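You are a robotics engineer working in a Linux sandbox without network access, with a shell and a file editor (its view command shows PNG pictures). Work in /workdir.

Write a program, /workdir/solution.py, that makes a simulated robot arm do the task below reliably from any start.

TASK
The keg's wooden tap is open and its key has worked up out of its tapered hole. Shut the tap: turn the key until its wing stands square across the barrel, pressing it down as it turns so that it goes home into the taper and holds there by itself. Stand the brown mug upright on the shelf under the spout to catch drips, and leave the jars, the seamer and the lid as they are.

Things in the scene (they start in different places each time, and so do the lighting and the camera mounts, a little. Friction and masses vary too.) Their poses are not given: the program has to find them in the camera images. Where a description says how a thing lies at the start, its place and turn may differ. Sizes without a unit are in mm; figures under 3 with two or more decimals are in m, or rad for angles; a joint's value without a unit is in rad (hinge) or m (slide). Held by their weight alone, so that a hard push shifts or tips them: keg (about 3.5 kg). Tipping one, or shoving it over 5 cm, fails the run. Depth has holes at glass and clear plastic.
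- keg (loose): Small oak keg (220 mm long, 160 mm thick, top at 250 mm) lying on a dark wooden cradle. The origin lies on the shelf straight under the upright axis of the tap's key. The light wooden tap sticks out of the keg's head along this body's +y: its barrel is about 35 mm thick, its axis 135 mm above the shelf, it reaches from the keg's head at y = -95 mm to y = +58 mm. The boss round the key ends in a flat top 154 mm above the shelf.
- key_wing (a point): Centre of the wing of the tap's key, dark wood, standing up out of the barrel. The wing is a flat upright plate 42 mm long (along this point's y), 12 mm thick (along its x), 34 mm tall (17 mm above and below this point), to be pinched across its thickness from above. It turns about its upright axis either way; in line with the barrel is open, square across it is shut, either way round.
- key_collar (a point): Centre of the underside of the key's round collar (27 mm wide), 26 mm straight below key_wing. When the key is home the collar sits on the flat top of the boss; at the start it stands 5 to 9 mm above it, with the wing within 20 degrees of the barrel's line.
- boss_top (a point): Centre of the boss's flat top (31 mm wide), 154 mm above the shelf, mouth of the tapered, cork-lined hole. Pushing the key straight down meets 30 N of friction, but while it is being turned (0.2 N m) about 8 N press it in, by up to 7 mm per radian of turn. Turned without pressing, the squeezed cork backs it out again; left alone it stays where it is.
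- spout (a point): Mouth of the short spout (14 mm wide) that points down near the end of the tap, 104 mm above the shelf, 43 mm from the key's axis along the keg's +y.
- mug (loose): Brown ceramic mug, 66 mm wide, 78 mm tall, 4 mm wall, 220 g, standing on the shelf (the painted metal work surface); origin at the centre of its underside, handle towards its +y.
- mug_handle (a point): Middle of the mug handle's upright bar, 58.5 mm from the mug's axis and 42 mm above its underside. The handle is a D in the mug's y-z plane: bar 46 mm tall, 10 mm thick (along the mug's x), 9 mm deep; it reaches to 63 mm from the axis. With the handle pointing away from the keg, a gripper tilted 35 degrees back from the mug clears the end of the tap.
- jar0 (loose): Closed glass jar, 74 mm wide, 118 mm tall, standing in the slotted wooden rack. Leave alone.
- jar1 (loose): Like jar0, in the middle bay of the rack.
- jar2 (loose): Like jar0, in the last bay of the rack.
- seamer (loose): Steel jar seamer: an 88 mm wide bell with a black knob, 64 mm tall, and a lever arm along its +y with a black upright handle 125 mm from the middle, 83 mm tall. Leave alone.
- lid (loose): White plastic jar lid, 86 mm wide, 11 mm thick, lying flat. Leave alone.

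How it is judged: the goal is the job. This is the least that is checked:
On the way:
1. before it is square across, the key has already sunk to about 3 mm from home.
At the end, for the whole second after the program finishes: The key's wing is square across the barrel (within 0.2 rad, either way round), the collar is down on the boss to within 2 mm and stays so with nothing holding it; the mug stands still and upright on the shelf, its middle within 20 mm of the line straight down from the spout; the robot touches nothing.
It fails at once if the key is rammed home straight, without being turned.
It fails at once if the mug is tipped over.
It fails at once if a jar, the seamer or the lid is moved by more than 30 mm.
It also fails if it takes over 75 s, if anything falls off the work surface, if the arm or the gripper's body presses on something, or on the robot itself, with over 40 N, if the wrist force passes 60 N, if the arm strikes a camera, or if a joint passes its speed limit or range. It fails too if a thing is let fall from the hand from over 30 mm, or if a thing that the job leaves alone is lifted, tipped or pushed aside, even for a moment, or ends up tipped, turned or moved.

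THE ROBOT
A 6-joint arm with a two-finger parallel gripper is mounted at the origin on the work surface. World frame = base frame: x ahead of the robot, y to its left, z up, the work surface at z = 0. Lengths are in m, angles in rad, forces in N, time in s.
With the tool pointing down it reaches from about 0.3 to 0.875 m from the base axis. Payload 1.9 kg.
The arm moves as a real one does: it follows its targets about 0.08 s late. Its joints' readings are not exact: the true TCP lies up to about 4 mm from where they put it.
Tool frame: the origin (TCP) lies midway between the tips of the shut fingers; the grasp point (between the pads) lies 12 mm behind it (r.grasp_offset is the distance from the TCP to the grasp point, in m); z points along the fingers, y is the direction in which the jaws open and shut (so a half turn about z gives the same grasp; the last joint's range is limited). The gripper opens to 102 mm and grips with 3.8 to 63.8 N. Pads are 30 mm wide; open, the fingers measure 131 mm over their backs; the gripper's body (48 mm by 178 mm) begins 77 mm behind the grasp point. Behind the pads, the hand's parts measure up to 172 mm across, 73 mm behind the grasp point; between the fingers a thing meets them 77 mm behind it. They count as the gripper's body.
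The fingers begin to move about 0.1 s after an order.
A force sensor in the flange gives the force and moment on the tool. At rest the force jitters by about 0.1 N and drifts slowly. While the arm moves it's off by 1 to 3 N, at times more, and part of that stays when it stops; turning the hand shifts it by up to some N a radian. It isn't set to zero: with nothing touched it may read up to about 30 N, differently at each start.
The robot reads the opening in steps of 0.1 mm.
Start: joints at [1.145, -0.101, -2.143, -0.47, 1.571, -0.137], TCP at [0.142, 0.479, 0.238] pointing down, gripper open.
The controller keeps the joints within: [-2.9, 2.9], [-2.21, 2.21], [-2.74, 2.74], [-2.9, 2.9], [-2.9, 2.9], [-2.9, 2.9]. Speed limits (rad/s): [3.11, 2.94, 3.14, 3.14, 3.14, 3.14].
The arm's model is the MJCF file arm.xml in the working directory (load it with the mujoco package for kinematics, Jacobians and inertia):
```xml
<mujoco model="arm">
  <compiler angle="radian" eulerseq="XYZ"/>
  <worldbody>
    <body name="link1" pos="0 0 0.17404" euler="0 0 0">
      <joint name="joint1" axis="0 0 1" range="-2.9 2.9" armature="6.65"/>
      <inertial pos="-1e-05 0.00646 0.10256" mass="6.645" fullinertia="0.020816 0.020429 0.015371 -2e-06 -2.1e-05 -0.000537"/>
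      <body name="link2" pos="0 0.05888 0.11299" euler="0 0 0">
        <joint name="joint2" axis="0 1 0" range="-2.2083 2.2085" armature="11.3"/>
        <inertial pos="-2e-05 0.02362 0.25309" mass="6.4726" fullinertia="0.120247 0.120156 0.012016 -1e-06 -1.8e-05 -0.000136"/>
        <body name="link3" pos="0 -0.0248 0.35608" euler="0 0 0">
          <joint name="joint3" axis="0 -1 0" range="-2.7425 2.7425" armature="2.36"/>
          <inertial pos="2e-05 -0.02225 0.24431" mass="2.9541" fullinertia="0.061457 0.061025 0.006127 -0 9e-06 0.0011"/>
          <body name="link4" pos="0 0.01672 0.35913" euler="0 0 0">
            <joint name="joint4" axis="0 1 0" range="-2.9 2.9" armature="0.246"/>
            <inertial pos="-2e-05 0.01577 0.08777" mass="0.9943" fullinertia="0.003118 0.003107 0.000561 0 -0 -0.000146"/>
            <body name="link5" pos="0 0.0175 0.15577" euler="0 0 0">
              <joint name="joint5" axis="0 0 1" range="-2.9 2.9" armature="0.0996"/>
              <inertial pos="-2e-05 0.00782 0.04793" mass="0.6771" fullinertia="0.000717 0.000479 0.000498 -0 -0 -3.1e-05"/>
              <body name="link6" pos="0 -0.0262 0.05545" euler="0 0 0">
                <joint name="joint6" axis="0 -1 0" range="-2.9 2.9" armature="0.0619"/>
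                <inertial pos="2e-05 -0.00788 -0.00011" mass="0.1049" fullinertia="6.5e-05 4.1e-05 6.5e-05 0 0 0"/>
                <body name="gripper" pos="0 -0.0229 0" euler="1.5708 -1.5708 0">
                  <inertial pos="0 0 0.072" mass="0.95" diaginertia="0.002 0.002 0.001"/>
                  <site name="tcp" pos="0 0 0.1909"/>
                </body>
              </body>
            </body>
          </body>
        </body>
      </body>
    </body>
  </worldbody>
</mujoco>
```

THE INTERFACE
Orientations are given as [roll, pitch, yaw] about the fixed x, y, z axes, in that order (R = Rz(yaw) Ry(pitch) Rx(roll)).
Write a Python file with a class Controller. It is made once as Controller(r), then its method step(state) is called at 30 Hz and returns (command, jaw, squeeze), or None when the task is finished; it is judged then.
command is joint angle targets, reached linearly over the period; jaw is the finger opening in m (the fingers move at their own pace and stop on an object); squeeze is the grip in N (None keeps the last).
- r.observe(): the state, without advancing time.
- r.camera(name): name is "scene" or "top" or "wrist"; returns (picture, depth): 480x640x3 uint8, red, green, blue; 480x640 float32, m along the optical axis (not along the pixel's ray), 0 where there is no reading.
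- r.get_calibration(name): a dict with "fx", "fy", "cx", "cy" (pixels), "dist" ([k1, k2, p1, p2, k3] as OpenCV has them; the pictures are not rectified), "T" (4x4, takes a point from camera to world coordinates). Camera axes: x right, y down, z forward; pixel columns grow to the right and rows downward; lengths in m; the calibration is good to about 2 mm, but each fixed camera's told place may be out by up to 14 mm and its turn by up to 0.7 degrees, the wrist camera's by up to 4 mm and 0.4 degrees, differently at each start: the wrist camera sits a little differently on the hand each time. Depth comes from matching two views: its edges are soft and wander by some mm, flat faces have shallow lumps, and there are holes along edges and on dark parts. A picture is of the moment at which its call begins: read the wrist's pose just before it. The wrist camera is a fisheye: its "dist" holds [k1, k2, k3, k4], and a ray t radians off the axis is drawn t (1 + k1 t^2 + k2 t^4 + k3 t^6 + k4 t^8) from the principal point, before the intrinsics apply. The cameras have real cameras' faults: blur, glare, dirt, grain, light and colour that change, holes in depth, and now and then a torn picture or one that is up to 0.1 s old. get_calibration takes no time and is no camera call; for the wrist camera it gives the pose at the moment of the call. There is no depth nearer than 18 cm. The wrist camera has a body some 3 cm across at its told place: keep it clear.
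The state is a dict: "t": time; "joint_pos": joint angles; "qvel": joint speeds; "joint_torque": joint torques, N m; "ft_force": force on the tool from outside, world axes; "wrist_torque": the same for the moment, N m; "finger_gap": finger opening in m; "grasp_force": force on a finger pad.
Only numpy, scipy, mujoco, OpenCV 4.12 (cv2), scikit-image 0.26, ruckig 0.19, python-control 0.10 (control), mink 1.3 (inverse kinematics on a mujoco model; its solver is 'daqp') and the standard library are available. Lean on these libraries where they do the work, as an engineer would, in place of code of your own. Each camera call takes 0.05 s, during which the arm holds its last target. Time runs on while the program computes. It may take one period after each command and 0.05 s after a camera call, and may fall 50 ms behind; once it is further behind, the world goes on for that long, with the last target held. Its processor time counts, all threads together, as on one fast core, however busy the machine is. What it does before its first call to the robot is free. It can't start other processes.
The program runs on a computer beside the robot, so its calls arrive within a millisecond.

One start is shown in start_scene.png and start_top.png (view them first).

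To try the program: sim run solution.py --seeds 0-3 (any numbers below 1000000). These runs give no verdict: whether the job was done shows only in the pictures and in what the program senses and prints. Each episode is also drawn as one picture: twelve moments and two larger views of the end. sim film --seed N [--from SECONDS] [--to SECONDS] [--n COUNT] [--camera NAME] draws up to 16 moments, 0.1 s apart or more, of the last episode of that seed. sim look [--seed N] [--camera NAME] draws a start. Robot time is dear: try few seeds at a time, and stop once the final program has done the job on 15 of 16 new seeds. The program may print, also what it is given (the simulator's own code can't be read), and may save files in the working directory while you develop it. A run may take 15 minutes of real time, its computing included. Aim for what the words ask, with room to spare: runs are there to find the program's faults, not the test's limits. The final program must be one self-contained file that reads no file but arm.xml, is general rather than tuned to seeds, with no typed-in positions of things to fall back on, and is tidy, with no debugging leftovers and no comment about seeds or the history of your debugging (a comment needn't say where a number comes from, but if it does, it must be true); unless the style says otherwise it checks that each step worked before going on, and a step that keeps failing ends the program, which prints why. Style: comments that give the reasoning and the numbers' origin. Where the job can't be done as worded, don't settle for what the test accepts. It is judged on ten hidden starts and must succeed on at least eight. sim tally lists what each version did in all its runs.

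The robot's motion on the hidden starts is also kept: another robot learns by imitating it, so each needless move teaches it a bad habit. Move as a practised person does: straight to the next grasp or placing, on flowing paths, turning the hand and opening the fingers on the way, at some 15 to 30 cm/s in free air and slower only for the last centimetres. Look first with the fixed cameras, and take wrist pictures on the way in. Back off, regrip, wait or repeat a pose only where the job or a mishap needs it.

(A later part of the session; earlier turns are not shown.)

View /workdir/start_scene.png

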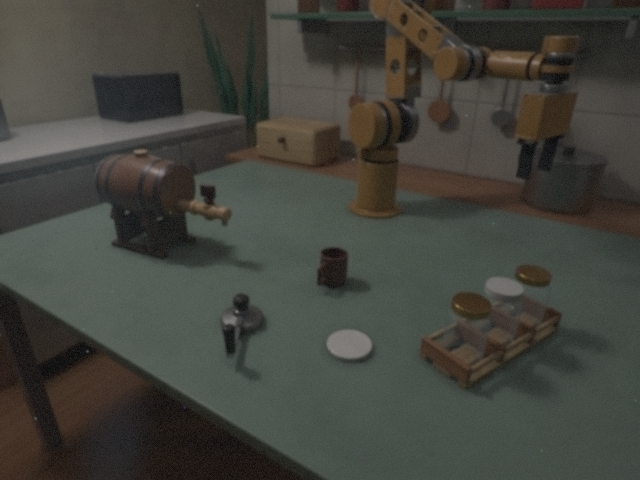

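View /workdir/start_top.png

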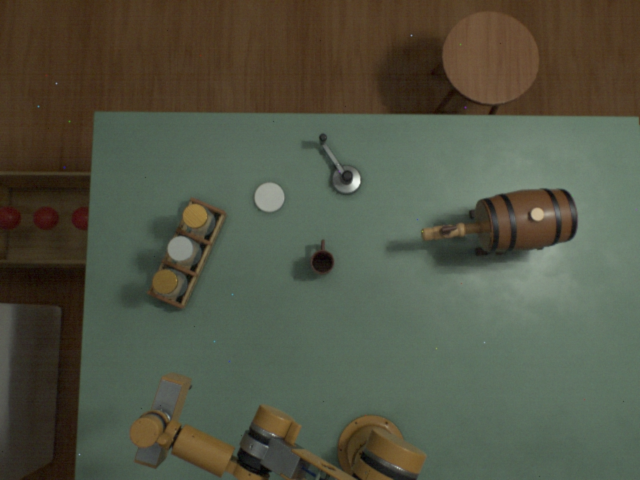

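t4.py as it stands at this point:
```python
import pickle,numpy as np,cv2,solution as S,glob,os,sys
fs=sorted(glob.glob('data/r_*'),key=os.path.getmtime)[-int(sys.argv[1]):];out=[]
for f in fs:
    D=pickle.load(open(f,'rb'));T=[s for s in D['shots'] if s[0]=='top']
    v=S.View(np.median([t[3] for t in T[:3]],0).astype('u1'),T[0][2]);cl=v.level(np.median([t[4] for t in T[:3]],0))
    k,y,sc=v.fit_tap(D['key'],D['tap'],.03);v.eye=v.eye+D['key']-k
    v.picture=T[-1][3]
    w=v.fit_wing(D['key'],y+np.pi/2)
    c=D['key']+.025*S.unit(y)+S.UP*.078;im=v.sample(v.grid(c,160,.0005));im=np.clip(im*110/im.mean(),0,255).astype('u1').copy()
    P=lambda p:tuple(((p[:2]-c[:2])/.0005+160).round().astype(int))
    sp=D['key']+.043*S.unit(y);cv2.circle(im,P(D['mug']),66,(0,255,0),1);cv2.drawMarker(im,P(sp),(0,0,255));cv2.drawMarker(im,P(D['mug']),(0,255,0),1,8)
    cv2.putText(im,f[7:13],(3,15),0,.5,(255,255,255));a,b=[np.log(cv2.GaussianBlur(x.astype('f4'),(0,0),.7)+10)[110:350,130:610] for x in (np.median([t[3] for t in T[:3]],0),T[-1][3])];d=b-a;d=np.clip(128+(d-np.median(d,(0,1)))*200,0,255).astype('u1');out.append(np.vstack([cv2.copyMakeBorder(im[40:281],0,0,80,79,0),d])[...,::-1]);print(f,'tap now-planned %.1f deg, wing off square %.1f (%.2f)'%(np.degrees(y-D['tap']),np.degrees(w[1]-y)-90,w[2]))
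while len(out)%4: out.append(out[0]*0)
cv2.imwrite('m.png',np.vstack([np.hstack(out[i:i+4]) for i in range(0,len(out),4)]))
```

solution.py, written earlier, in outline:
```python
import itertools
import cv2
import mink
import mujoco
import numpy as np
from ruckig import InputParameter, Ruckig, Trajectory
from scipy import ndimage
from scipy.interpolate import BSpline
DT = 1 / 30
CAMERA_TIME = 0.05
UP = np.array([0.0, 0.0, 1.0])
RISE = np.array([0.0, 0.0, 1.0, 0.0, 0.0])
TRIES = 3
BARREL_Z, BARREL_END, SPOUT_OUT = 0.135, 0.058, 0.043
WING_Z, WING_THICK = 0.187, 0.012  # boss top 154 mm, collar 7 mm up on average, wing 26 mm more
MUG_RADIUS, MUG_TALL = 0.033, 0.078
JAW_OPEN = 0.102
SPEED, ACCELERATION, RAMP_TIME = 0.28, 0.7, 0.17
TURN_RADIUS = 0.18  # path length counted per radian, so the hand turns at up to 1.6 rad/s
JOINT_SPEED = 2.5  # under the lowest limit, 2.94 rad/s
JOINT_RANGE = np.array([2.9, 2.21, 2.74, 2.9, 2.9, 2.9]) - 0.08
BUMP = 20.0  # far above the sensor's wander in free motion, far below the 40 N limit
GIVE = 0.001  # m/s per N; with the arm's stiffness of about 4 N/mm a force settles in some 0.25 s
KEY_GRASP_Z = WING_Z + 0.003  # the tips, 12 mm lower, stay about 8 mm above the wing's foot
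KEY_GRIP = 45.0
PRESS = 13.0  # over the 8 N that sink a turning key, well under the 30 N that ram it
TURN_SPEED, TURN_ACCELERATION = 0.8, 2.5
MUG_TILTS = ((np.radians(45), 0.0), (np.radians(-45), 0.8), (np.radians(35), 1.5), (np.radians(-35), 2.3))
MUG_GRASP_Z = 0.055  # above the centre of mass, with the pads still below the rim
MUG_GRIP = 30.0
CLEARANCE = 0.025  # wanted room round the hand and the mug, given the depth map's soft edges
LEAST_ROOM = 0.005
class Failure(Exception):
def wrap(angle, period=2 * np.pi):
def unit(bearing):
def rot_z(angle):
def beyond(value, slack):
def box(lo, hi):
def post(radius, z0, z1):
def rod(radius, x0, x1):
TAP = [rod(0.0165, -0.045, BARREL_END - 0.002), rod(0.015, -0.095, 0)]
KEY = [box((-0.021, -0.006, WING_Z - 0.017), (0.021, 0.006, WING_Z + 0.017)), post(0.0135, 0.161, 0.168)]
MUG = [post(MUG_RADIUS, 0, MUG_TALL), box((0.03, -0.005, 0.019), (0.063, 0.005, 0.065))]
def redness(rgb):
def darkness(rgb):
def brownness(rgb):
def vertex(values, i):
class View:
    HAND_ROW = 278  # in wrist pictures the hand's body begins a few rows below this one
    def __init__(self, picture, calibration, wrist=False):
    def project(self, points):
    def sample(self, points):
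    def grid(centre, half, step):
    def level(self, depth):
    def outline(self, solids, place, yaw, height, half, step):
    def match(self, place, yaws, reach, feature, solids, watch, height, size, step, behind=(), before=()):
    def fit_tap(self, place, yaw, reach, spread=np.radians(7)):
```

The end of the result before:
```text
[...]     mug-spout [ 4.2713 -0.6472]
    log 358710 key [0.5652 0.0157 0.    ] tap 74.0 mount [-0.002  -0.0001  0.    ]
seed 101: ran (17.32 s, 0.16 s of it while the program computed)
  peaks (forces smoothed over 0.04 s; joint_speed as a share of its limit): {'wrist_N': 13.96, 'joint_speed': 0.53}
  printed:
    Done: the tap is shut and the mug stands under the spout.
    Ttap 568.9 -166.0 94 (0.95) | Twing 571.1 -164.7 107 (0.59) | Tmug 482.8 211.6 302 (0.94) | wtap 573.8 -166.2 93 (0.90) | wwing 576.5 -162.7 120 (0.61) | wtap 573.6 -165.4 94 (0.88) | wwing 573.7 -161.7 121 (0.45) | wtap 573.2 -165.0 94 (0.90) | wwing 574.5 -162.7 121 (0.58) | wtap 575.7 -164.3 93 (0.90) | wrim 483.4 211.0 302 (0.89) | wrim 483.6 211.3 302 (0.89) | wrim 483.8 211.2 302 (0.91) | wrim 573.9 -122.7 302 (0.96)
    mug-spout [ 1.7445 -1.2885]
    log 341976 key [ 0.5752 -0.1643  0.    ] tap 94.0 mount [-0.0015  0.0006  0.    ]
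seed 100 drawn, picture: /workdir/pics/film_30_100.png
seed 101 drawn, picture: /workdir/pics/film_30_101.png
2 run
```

```bash
cd /workdir; md5sum solution.py; mkdir -p old; mv data/r_* old/; sim run dev.py --seeds 200-215 > final.txt; grep -v -e drawn -e Ttap -e printed final.txt | cut -c1-150; python t4.py 16 >/dev/null
cat > t6.py <<'E'
import pickle,glob,numpy as np
from solution import *
A=Arm(.0115)
for f in sorted(glob.glob('data/r_*')):
    L=pickle.load(open(f,'rb'))['log'];T=[l for l in L if 'turn_key' in l[2]];z=np.array([A.forward(l[0]['joint_pos'])[0][2] for l in T]);y=np.unwrap([np.arctan2(*A.forward(l[0]['joint_pos'])[1][1::-1,0]) for l in T])
    left=abs(y-y[-1]);up=(z-z[-1])*1e3
    G=[l for l in L if l[2].endswith('glide')];dF=max(np.linalg.norm(b[0]['ft_force']-a[0]['ft_force']) for a,b in zip(G[:-3],G[3:]) if b[0]['t']-a[0]['t']<.25)
    print(f[7:13],'sank %.1f turn %.2f, rad left at 3mm %.2f, at home %.2f'%(up[0],left[0],left[up<3][0],left[up<.3][0]),'tilt %.0f'%np.degrees(L[-1][1][4]),'max dF in moves %.1f'%dF)
E
python t6.py
```

View /workdir/m.png

```text
884bd5dcf2f565f938b24ac08699d837  solution.py
seed 200: ran (15.69 s, 0.16 s of it while the program computed)
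  peaks (forces smoothed over 0.04 s; joint_speed as a share of its limit): {'wrist_N': 15.46, 'joint_speed': 0.6}
    Done: the tap is shut and the mug stands under the spout.
    mug-spout [ 3.4317 -4.2631]
    log 354688 key [0.4836 0.0497 0.    ] tap 80.9 mount [ 0.0017 -0.0014  0.    ]
seed 201: ran (18.24 s, 0.17 s of it while the program computed)
  peaks (forces smoothed over 0.04 s; joint_speed as a share of its limit): {'wrist_N': 16.27, 'joint_speed': 0.5}
    Done: the tap is shut and the mug stands under the spout.
    mug-spout [ 5.2124 -2.5704]
    log 350167 key [ 0.5739 -0.1918  0.    ] tap 93.6 mount [ 0.0005 -0.0004  0.    ]
seed 202: ran (15.43 s, 0.2 s of it while the program computed)
  peaks (forces smoothed over 0.04 s; joint_speed as a share of its limit): {'wrist_N': 17.5, 'joint_speed': 0.56}
    Done: the tap is shut and the mug stands under the spout.
    mug-spout [ 5.03   -2.3811]
    log 348527 key [0.4485 0.0102 0.    ] tap 95.9 mount [-0.0021 -0.0016  0.    ]
seed 203: ran (16.97 s, 0.17 s of it while the program computed)
  peaks (forces smoothed over 0.04 s; joint_speed as a share of its limit): {'wrist_N': 13.83, 'joint_speed': 0.42}
    Done: the tap is shut and the mug stands under the spout.
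    mug-spout [ 2.9799 -3.9945]
    log 368894 key [ 0.6098 -0.0735  0.    ] tap 81.6 mount [0.001  0.0005 0.    ]
seed 204: ran (16.98 s, 0.25 s of it while the program computed)
  peaks (forces smoothed over 0.04 s; joint_speed as a share of its limit): {'wrist_N': 16.37, 'joint_speed': 0.56}
    Done: the tap is shut and the mug stands under the spout.
    mug-spout [ 1.3677 -5.7546]
    log 337013 key [0.5841 0.0106 0.    ] tap 80.9 mount [ 0.0003 -0.0009  0.    ]
seed 205: ran (17.21 s, 0.28 s of it while the program computed)
  peaks (forces smoothed over 0.04 s; joint_speed as a share of its limit): {'wrist_N': 16.29, 'joint_speed': 0.59}
    Done: the tap is shut and the mug stands under the spout.
    mug-spout [ 1.1635 -3.0854]
    log 358241 key [ 0.4676 -0.0178  0.    ] tap 79.5 mount [ 0.0028 -0.0018  0.    ]
seed 206: ran (16.35 s, 0.25 s of it while the program computed)
  peaks (forces smoothed over 0.04 s; joint_speed as a share of its limit): {'wrist_N': 12.34, 'joint_speed': 0.44}
    Done: the tap is shut and the mug stands under the spout.
    mug-spout [4.3962 5.4456]
    log 346888 key [ 0.6189 -0.0913  0.    ] tap 84.7 mount [ 0.0023 -0.0004  0.    ]
seed 207: ran (15.49 s, 0.26 s of it while the program computed)
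  peaks (forces smoothed over 0.04 s; joint_speed as a share of its limit): {'wrist_N': 14.99, 'joint_speed': 0.56}
    Done: the tap is shut and the mug stands under the spout.
    mug-spout [ 0.0721 -3.1106]
    log 358399 key [0.4426 0.0227 0.    ] tap 92.5 mount [ 0.0035 -0.0024  0.    ]
seed 208: ran (17.15 s, 0.27 s of it while the program computed)
  peaks (forces smoothed over 0.04 s; joint_speed as a share of its limit): {'wrist_N': 14.41, 'joint_speed': 0.66}
    Done: the tap is shut and the mug stands under the spout.
    mug-spout [ 1.9166 -0.0328]
    log 369617 key [ 0.677  -0.0091  0.    ] tap 92.6 mount [0.001  0.0021 0.    ]
seed 209: ran (16.97 s, 0.22 s of it while the program computed)
  peaks (forces smoothed over 0.04 s; joint_speed as a share of its limit): {'wrist_N': 13.47, 'joint_speed': 0.46}
    Done: the tap is shut and the mug stands under the spout.
    mug-spout [ 0.9037 -1.4875]
    log 331497 key [ 0.6217 -0.0133  0.    ] tap 73.6 mount [ 0.     -0.0007  0.    ]
seed 210: ran (17.91 s, 0.24 s of it while the program computed)
  peaks (forces smoothed over 0.04 s; joint_speed as a share of its limit): {'wrist_N': 15.35, 'joint_speed': 0.73}
    Done: the tap is shut and the mug stands under the spout.
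    mug-spout [1.1366 0.7725]
    log 366677 key [ 0.4525 -0.0178  0.    ] tap 94.5 mount [-0.0014  0.0024  0.    ]
seed 211: ran (16.43 s, 0.33 s of it while the program computed)
  peaks (forces smoothed over 0.04 s; joint_speed as a share of its limit): {'wrist_N': 16.64, 'joint_speed': 0.44}
    Done: the tap is shut and the mug stands under the spout.
    mug-spout [3.1903 4.7958]
    log 348425 key [ 0.5434 -0.1186  0.    ] tap 93.9 mount [ 0.0019 -0.0003  0.    ]
seed 212: ran (16.65 s, 0.18 s of it while the program computed)
  peaks (forces smoothed over 0.04 s; joint_speed as a share of its limit): {'wrist_N': 14.54, 'joint_speed': 0.6}
    Done: the tap is shut and the mug stands under the spout.
    mug-spout [ 3.0815 -3.1731]
    log 361102 key [ 0.5102 -0.0474  0.    ] tap 100.4 mount [-0.0035 -0.0021  0.    ]
seed 213: ran (15.46 s, 0.23 s of it while the program computed)
  peaks (forces smoothed over 0.04 s; joint_speed as a share of its limit): {'wrist_N': 14.88, 'joint_speed': 0.55}
    Done: the tap is shut and the mug stands under the spout.
    mug-spout [-0.3223 -3.3802]
    log 364548 key [0.4335 0.0002 0.    ] tap 87.3 mount [-0.0005  0.0008  0.    ]
seed 214: ran (15.73 s, 0.23 s of it while the program computed)
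  peaks (forces smoothed over 0.04 s; joint_speed as a share of its limit): {'wrist_N': 13.05, 'joint_speed': 0.64}
    Done: the tap is shut and the mug stands under the spout.
    mug-spout [ 4.8324 -4.032 ]
    log 348894 key [ 0.4673 -0.0852  0.    ] tap 103.6 mount [0.0019 0.0013 0.    ]
seed 215: ran (15.85 s, 0.25 s of it while the program computed)
  peaks (forces smoothed over 0.04 s; joint_speed as a share of its limit): {'wrist_N': 13.83, 'joint_speed': 0.64}
    Done: the tap is shut and the mug stands under the spout.
    mug-spout [ 3.1374 -2.7827]
    log 334803 key [ 0.6058 -0.0366  0.    ] tap 102.7 mount [ 0.0017 -0.0001  0.    ]
16 run
331497 sank 8.6 turn 1.70, rad left at 3mm 0.86, at home 0.49 tilt 45 max dF in moves 5.0
334803 sank 6.4 turn 1.40, rad left at 3mm 0.91, at home 0.54 tilt -45 max dF in moves 5.8
337013 sank 7.8 turn 2.04, rad left at 3mm 1.33, at home 0.96 tilt 45 max dF in moves 5.7
346888 sank 5.6 turn 1.60, rad left at 3mm 1.19, at home 0.82 tilt 35 max dF in moves 6.0
348425 sank 8.5 turn 1.75, rad left at 3mm 0.91, at home 0.51 tilt 35 max dF in moves 4.6
348527 sank 7.3 turn 1.58, rad left at 3mm 0.95, at home 0.58 tilt 45 max dF in moves 4.4
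348894 sank 8.0 turn 1.60, rad left at 3mm 0.87, at home 0.50 tilt 45 max dF in moves 4.1
350167 sank 6.8 turn 1.53, rad left at 3mm 0.99, at home 0.59 tilt 45 max dF in moves 4.8
354688 sank 7.1 turn 1.58, rad left at 3mm 0.98, at home 0.61 tilt 45 max dF in moves 4.3
358241 sank 6.8 turn 1.88, rad left at 3mm 1.34, at home 0.94 tilt 45 max dF in moves 5.3
358399 sank 6.4 turn 1.89, rad left at 3mm 1.37, at home 1.00 tilt 45 max dF in moves 4.4
361102 sank 7.2 turn 1.87, rad left at 3mm 1.22, at home 0.85 tilt 45 max dF in moves 4.9
364548 sank 8.2 turn 1.88, rad left at 3mm 1.15, at home 0.75 tilt 45 max dF in moves 4.9
366677 sank 8.2 turn 1.86, rad left at 3mm 1.10, at home 0.73 tilt -45 max dF in moves 5.7
368894 sank 8.2 turn 1.61, rad left at 3mm 0.85, at home 0.45 tilt 45 max dF in moves 5.0
369617 sank 7.0 turn 1.72, rad left at 3mm 1.14, at home 0.77 tilt 45 max dF in moves 8.0
```

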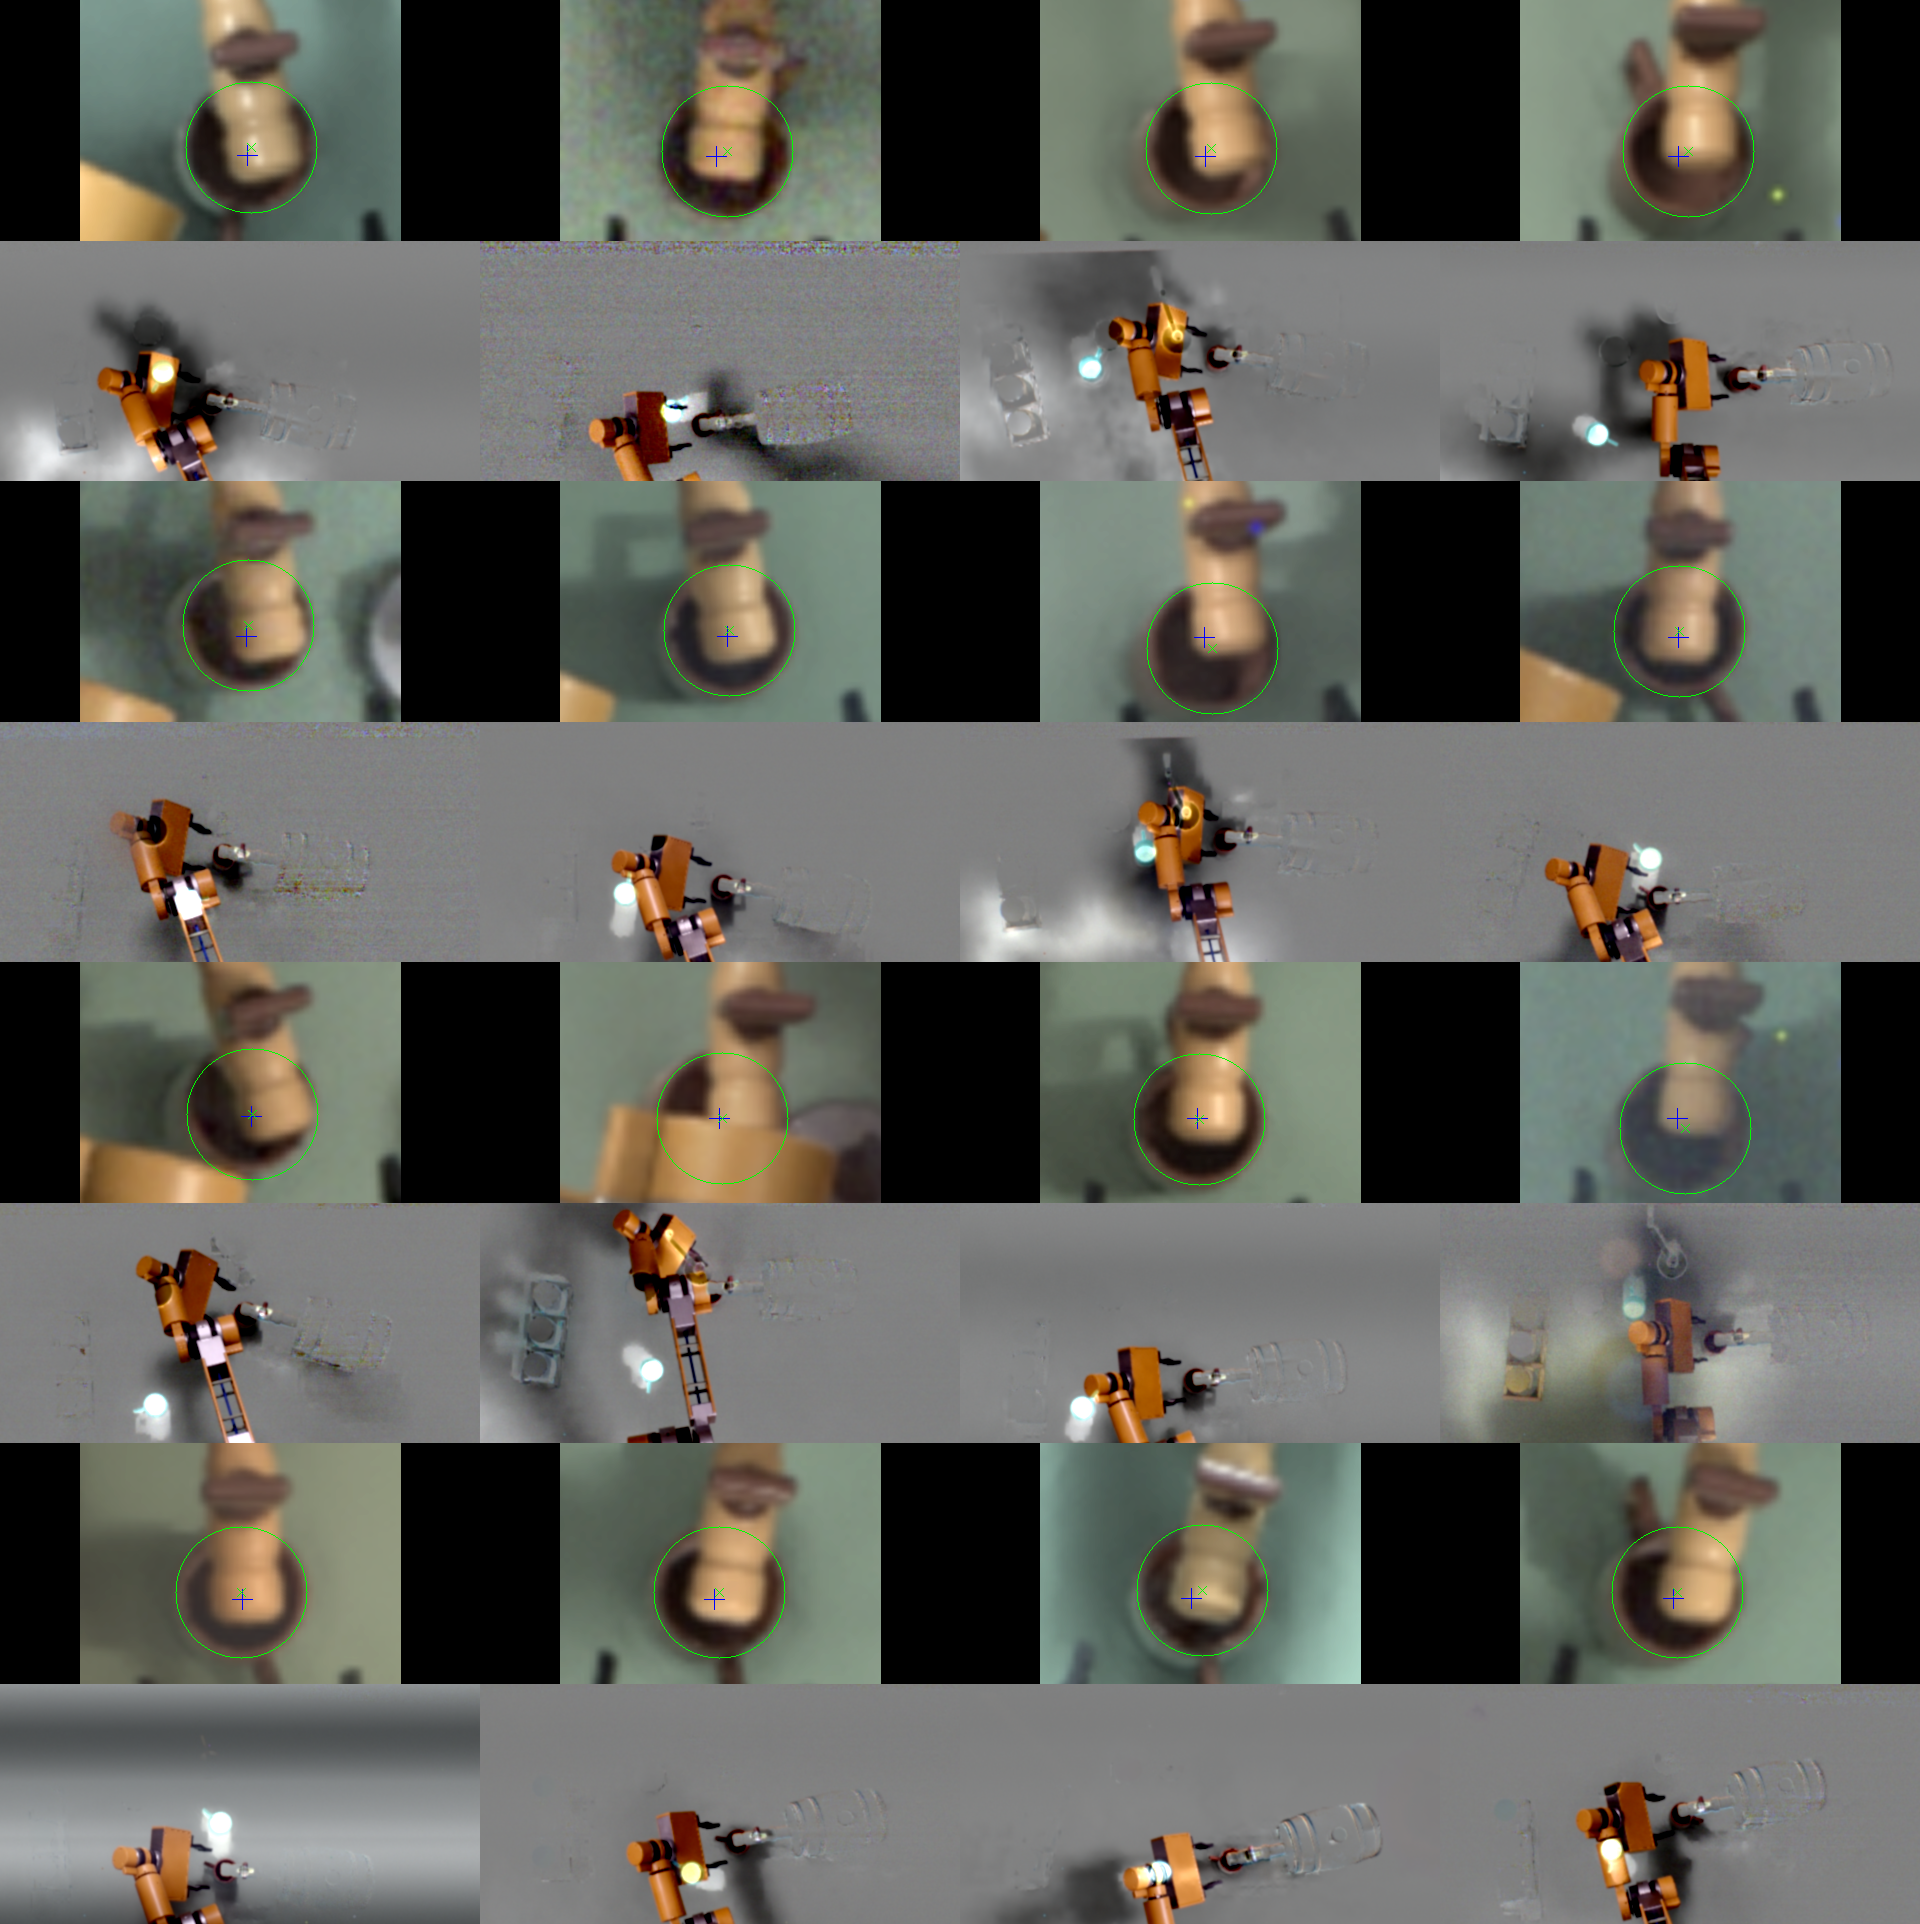

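```bash
cd /workdir; sim film --seed 208 --from 12.5 --to 16.5 --n 12 --camera scene; cat > t7.py <<'E'
import pickle,numpy as np,cv2,matplotlib;matplotlib.use('Agg');import matplotlib.pyplot as plt
from solution import *
q0=np.array([1.145,-0.101,-2.143,-0.47,1.571,-0.137])
D=pickle.load(open('data/r_369617.pkl','rb'));T=[s for s in D['shots'] if s[0]=='top']
class R:
    grasp_offset=.0115;i=-1
    def observe(s): return dict(joint_pos=q0)
    def camera(s,n): s.i+=1;return T[min(s.i,len(T)-1)][3:]
    def get_calibration(s,n): return T[0][2]
c=Controller(R());c.look_from_top();c.shift_survey(D['key']-c.key);L=[l for l in D['log'] if 'place' in l[2]];h=D['handle']-L[0][1][3]
fig,a=plt.subplots(2,3,figsize=(19,11));a=a.ravel();t=[l[0]['t'] for l in L]
a[0].plot(t,[l[0]['ft_force']-L[0][0]['ft_force'] for l in L]);a[1].plot(t,[[min(.1,hand_room(l[1],c.obstacles)),min(.1,mug_room(l[1],h,c.obstacles)),l[1][2]-.055] for l in L]);a[1].grid()
cen=np.array([.68,.1,.02]);ex=[cen[0]-.2,cen[0]+.2,cen[1]-.2,cen[1]+.2]
for k,p in((2,T[0][3]),(3,T[-1][3])):
    c.top.picture=p;im=c.top.sample(c.top.grid(cen,200,.001));a[k].imshow((im*110/im.mean()).clip(0,255).astype('u1'),origin='lower',extent=ex)
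P=np.array([l[1] for l in L]);a[2].plot(P[:,0],P[:,1]);a[2].plot(*c.obstacles[:,:2].T,'r.',ms=2);a[2].axis(ex)
for l in L[10:70:6]: a[2].add_patch(plt.Circle(l[1][:2],.033,fill=False,color='w'))
a[4].imshow(D['shots'][-1][3][100:320,180:460]);print(np.degrees(P[[0,-1],3:]),np.degrees(h))
plt.tight_layout();plt.savefig('m.png',dpi=90)
E
python t7.py; cp $(ls -t pics/* | head -1) f.png
```

View /workdir/m.png

View /workdir/f.png

```text
picture: /workdir/pics/part_0_208.png
[[ -32.37210543   45.        ]
 [-117.3715917    45.        ]] 204.90283708272105
```

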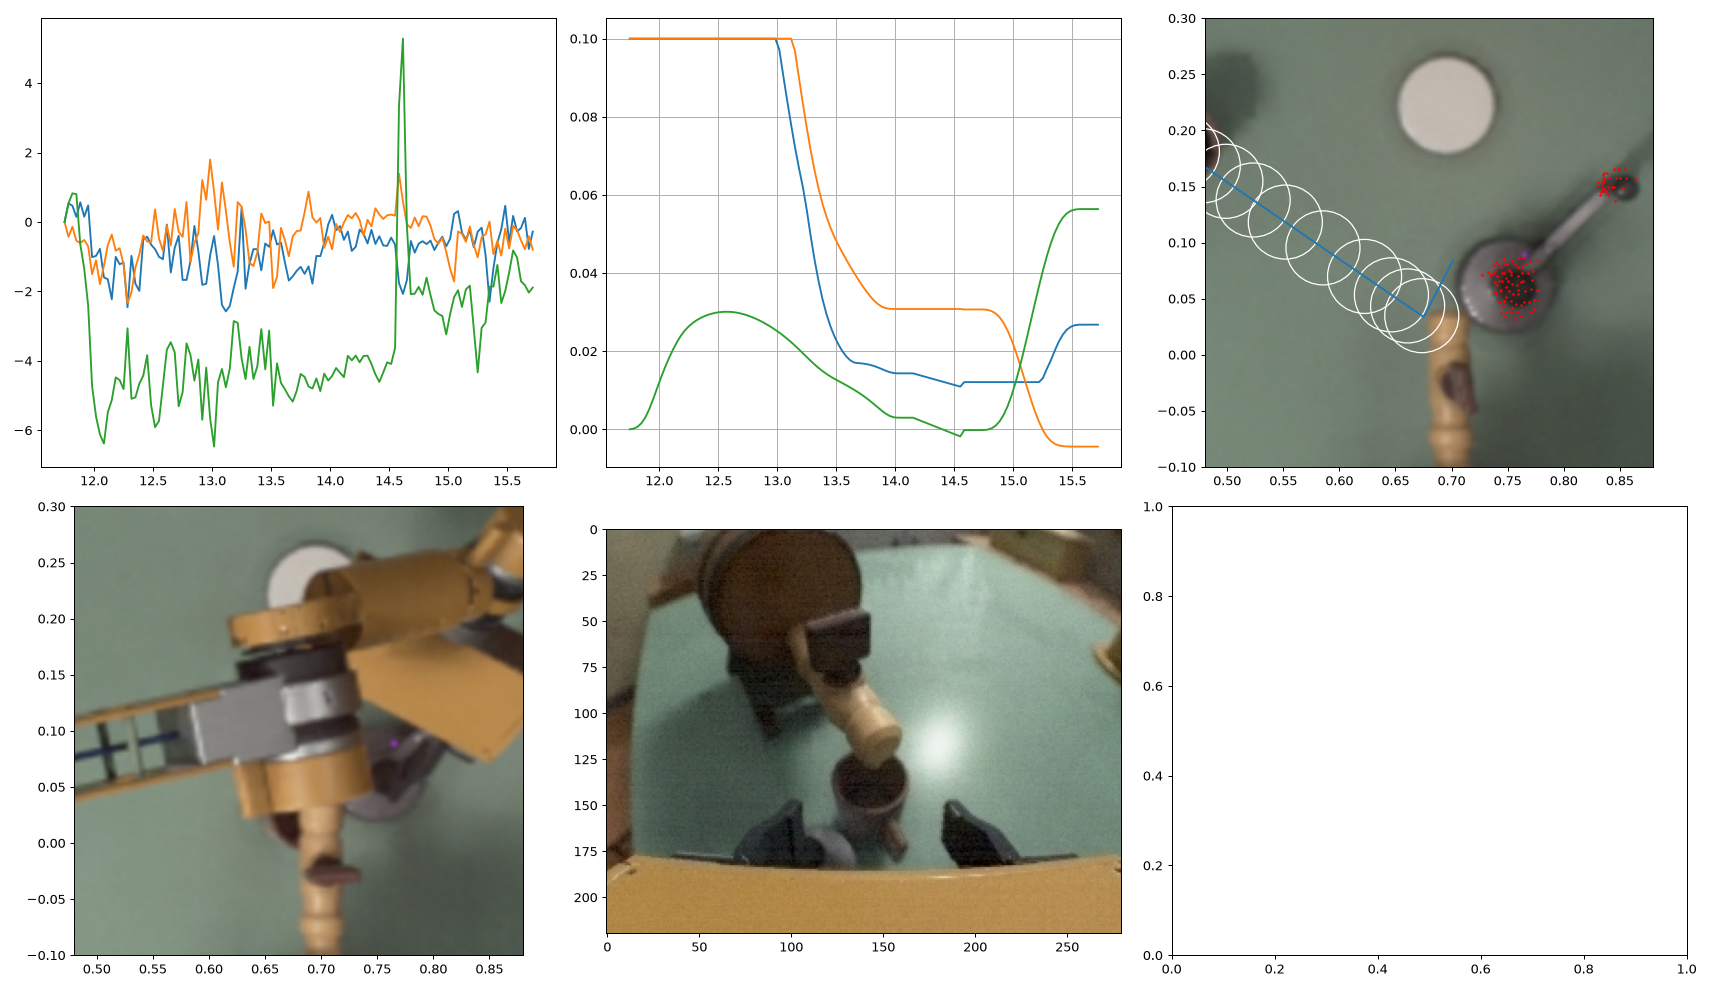

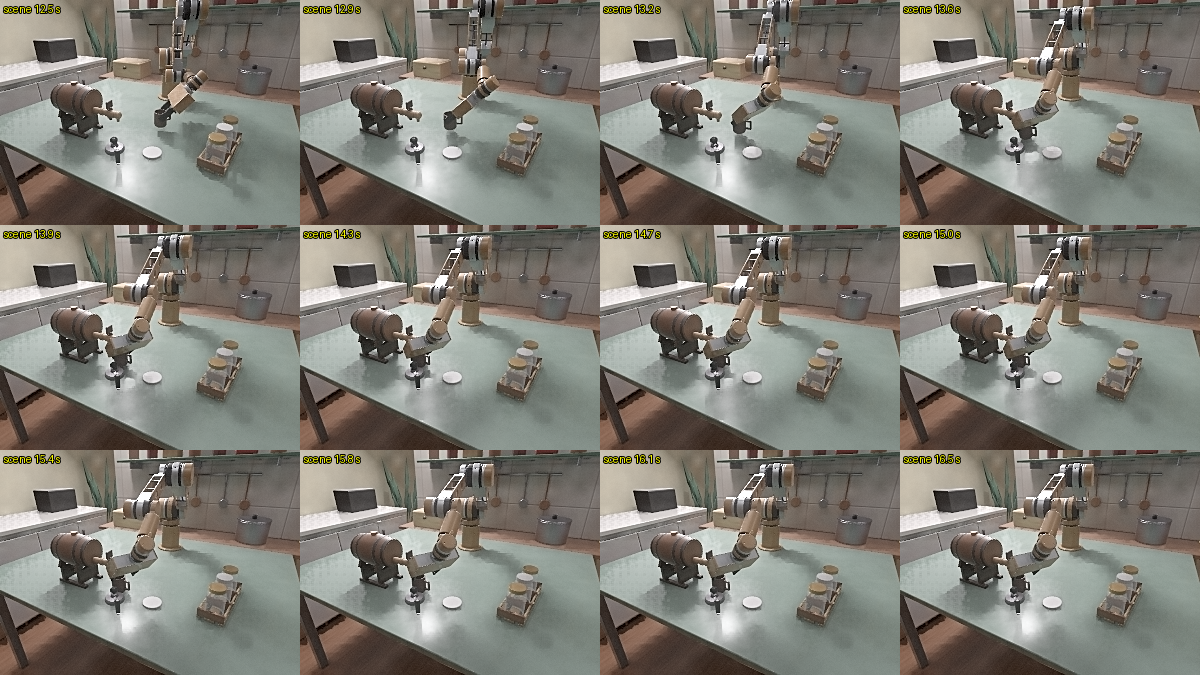

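```bash
cd /workdir; md5sum solution.py; sim run solution.py --seeds 300; sim tally; grep -n -i -e seed -e dbg -e "open(" solution.py; cp pics/film_*_300.png f.png
```

View /workdir/f.png

```text
884bd5dcf2f565f938b24ac08699d837  solution.py
seed 300: ran (16.67 s, 0.24 s of it while the program computed)
  peaks (forces smoothed over 0.04 s; joint_speed as a share of its limit): {'wrist_N': 14.53, 'joint_speed': 0.55}
  printed:
    Done: the tap is shut and the mug stands under the spout.
seed 300 drawn, picture: /workdir/pics/film_47_300.png
1 run
version 1, grab.py: 8 runs, on seeds 0-7; peak wrist force 0 N, highest fall 0 mm, largest shift of a thing to be left alone 0 mm
version 2, hover.py: 4 runs, on seeds 2-5; peak wrist force 2 N, highest fall 0 mm, largest shift of a thing to be left alone 0 mm
version 3, dev.py: 2 runs, on seeds 3-4; peak wrist force 16 N, highest fall 0 mm, largest shift of a thing to be left alone 0 mm
version 4, dev.py: 28 runs, on seeds 4-7,100-107,200-215; peak wrist force 18 N, highest fall 0 mm, largest shift of a thing to be left alone 0 mm
version 5, fault.py: 2 runs, on seeds 1-2; peak wrist force 17 N, highest fall 0 mm, largest shift of a thing to be left alone 0 mm
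version 6, fault.py: 2 runs, on seeds 100-101; peak wrist force 15 N, highest fall 0 mm, largest shift of a thing to be left alone 0 mm
version 7, solution.py as it stands: 1 runs, on seeds 300; peak wrist force 14 N, highest fall 0 mm, largest shift of a thing to be left alone 0 mm
```

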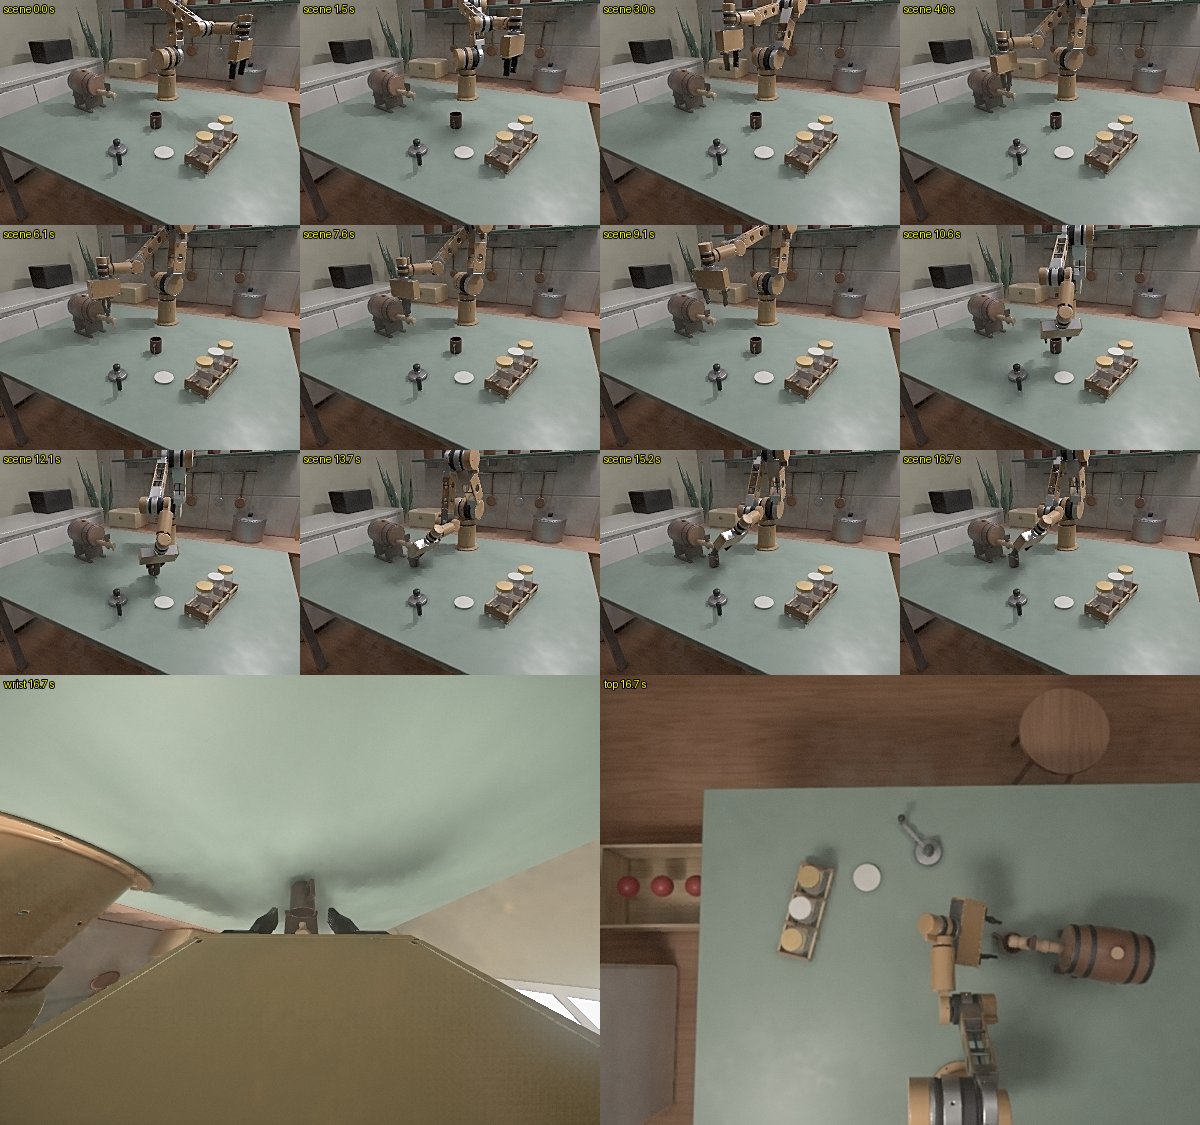

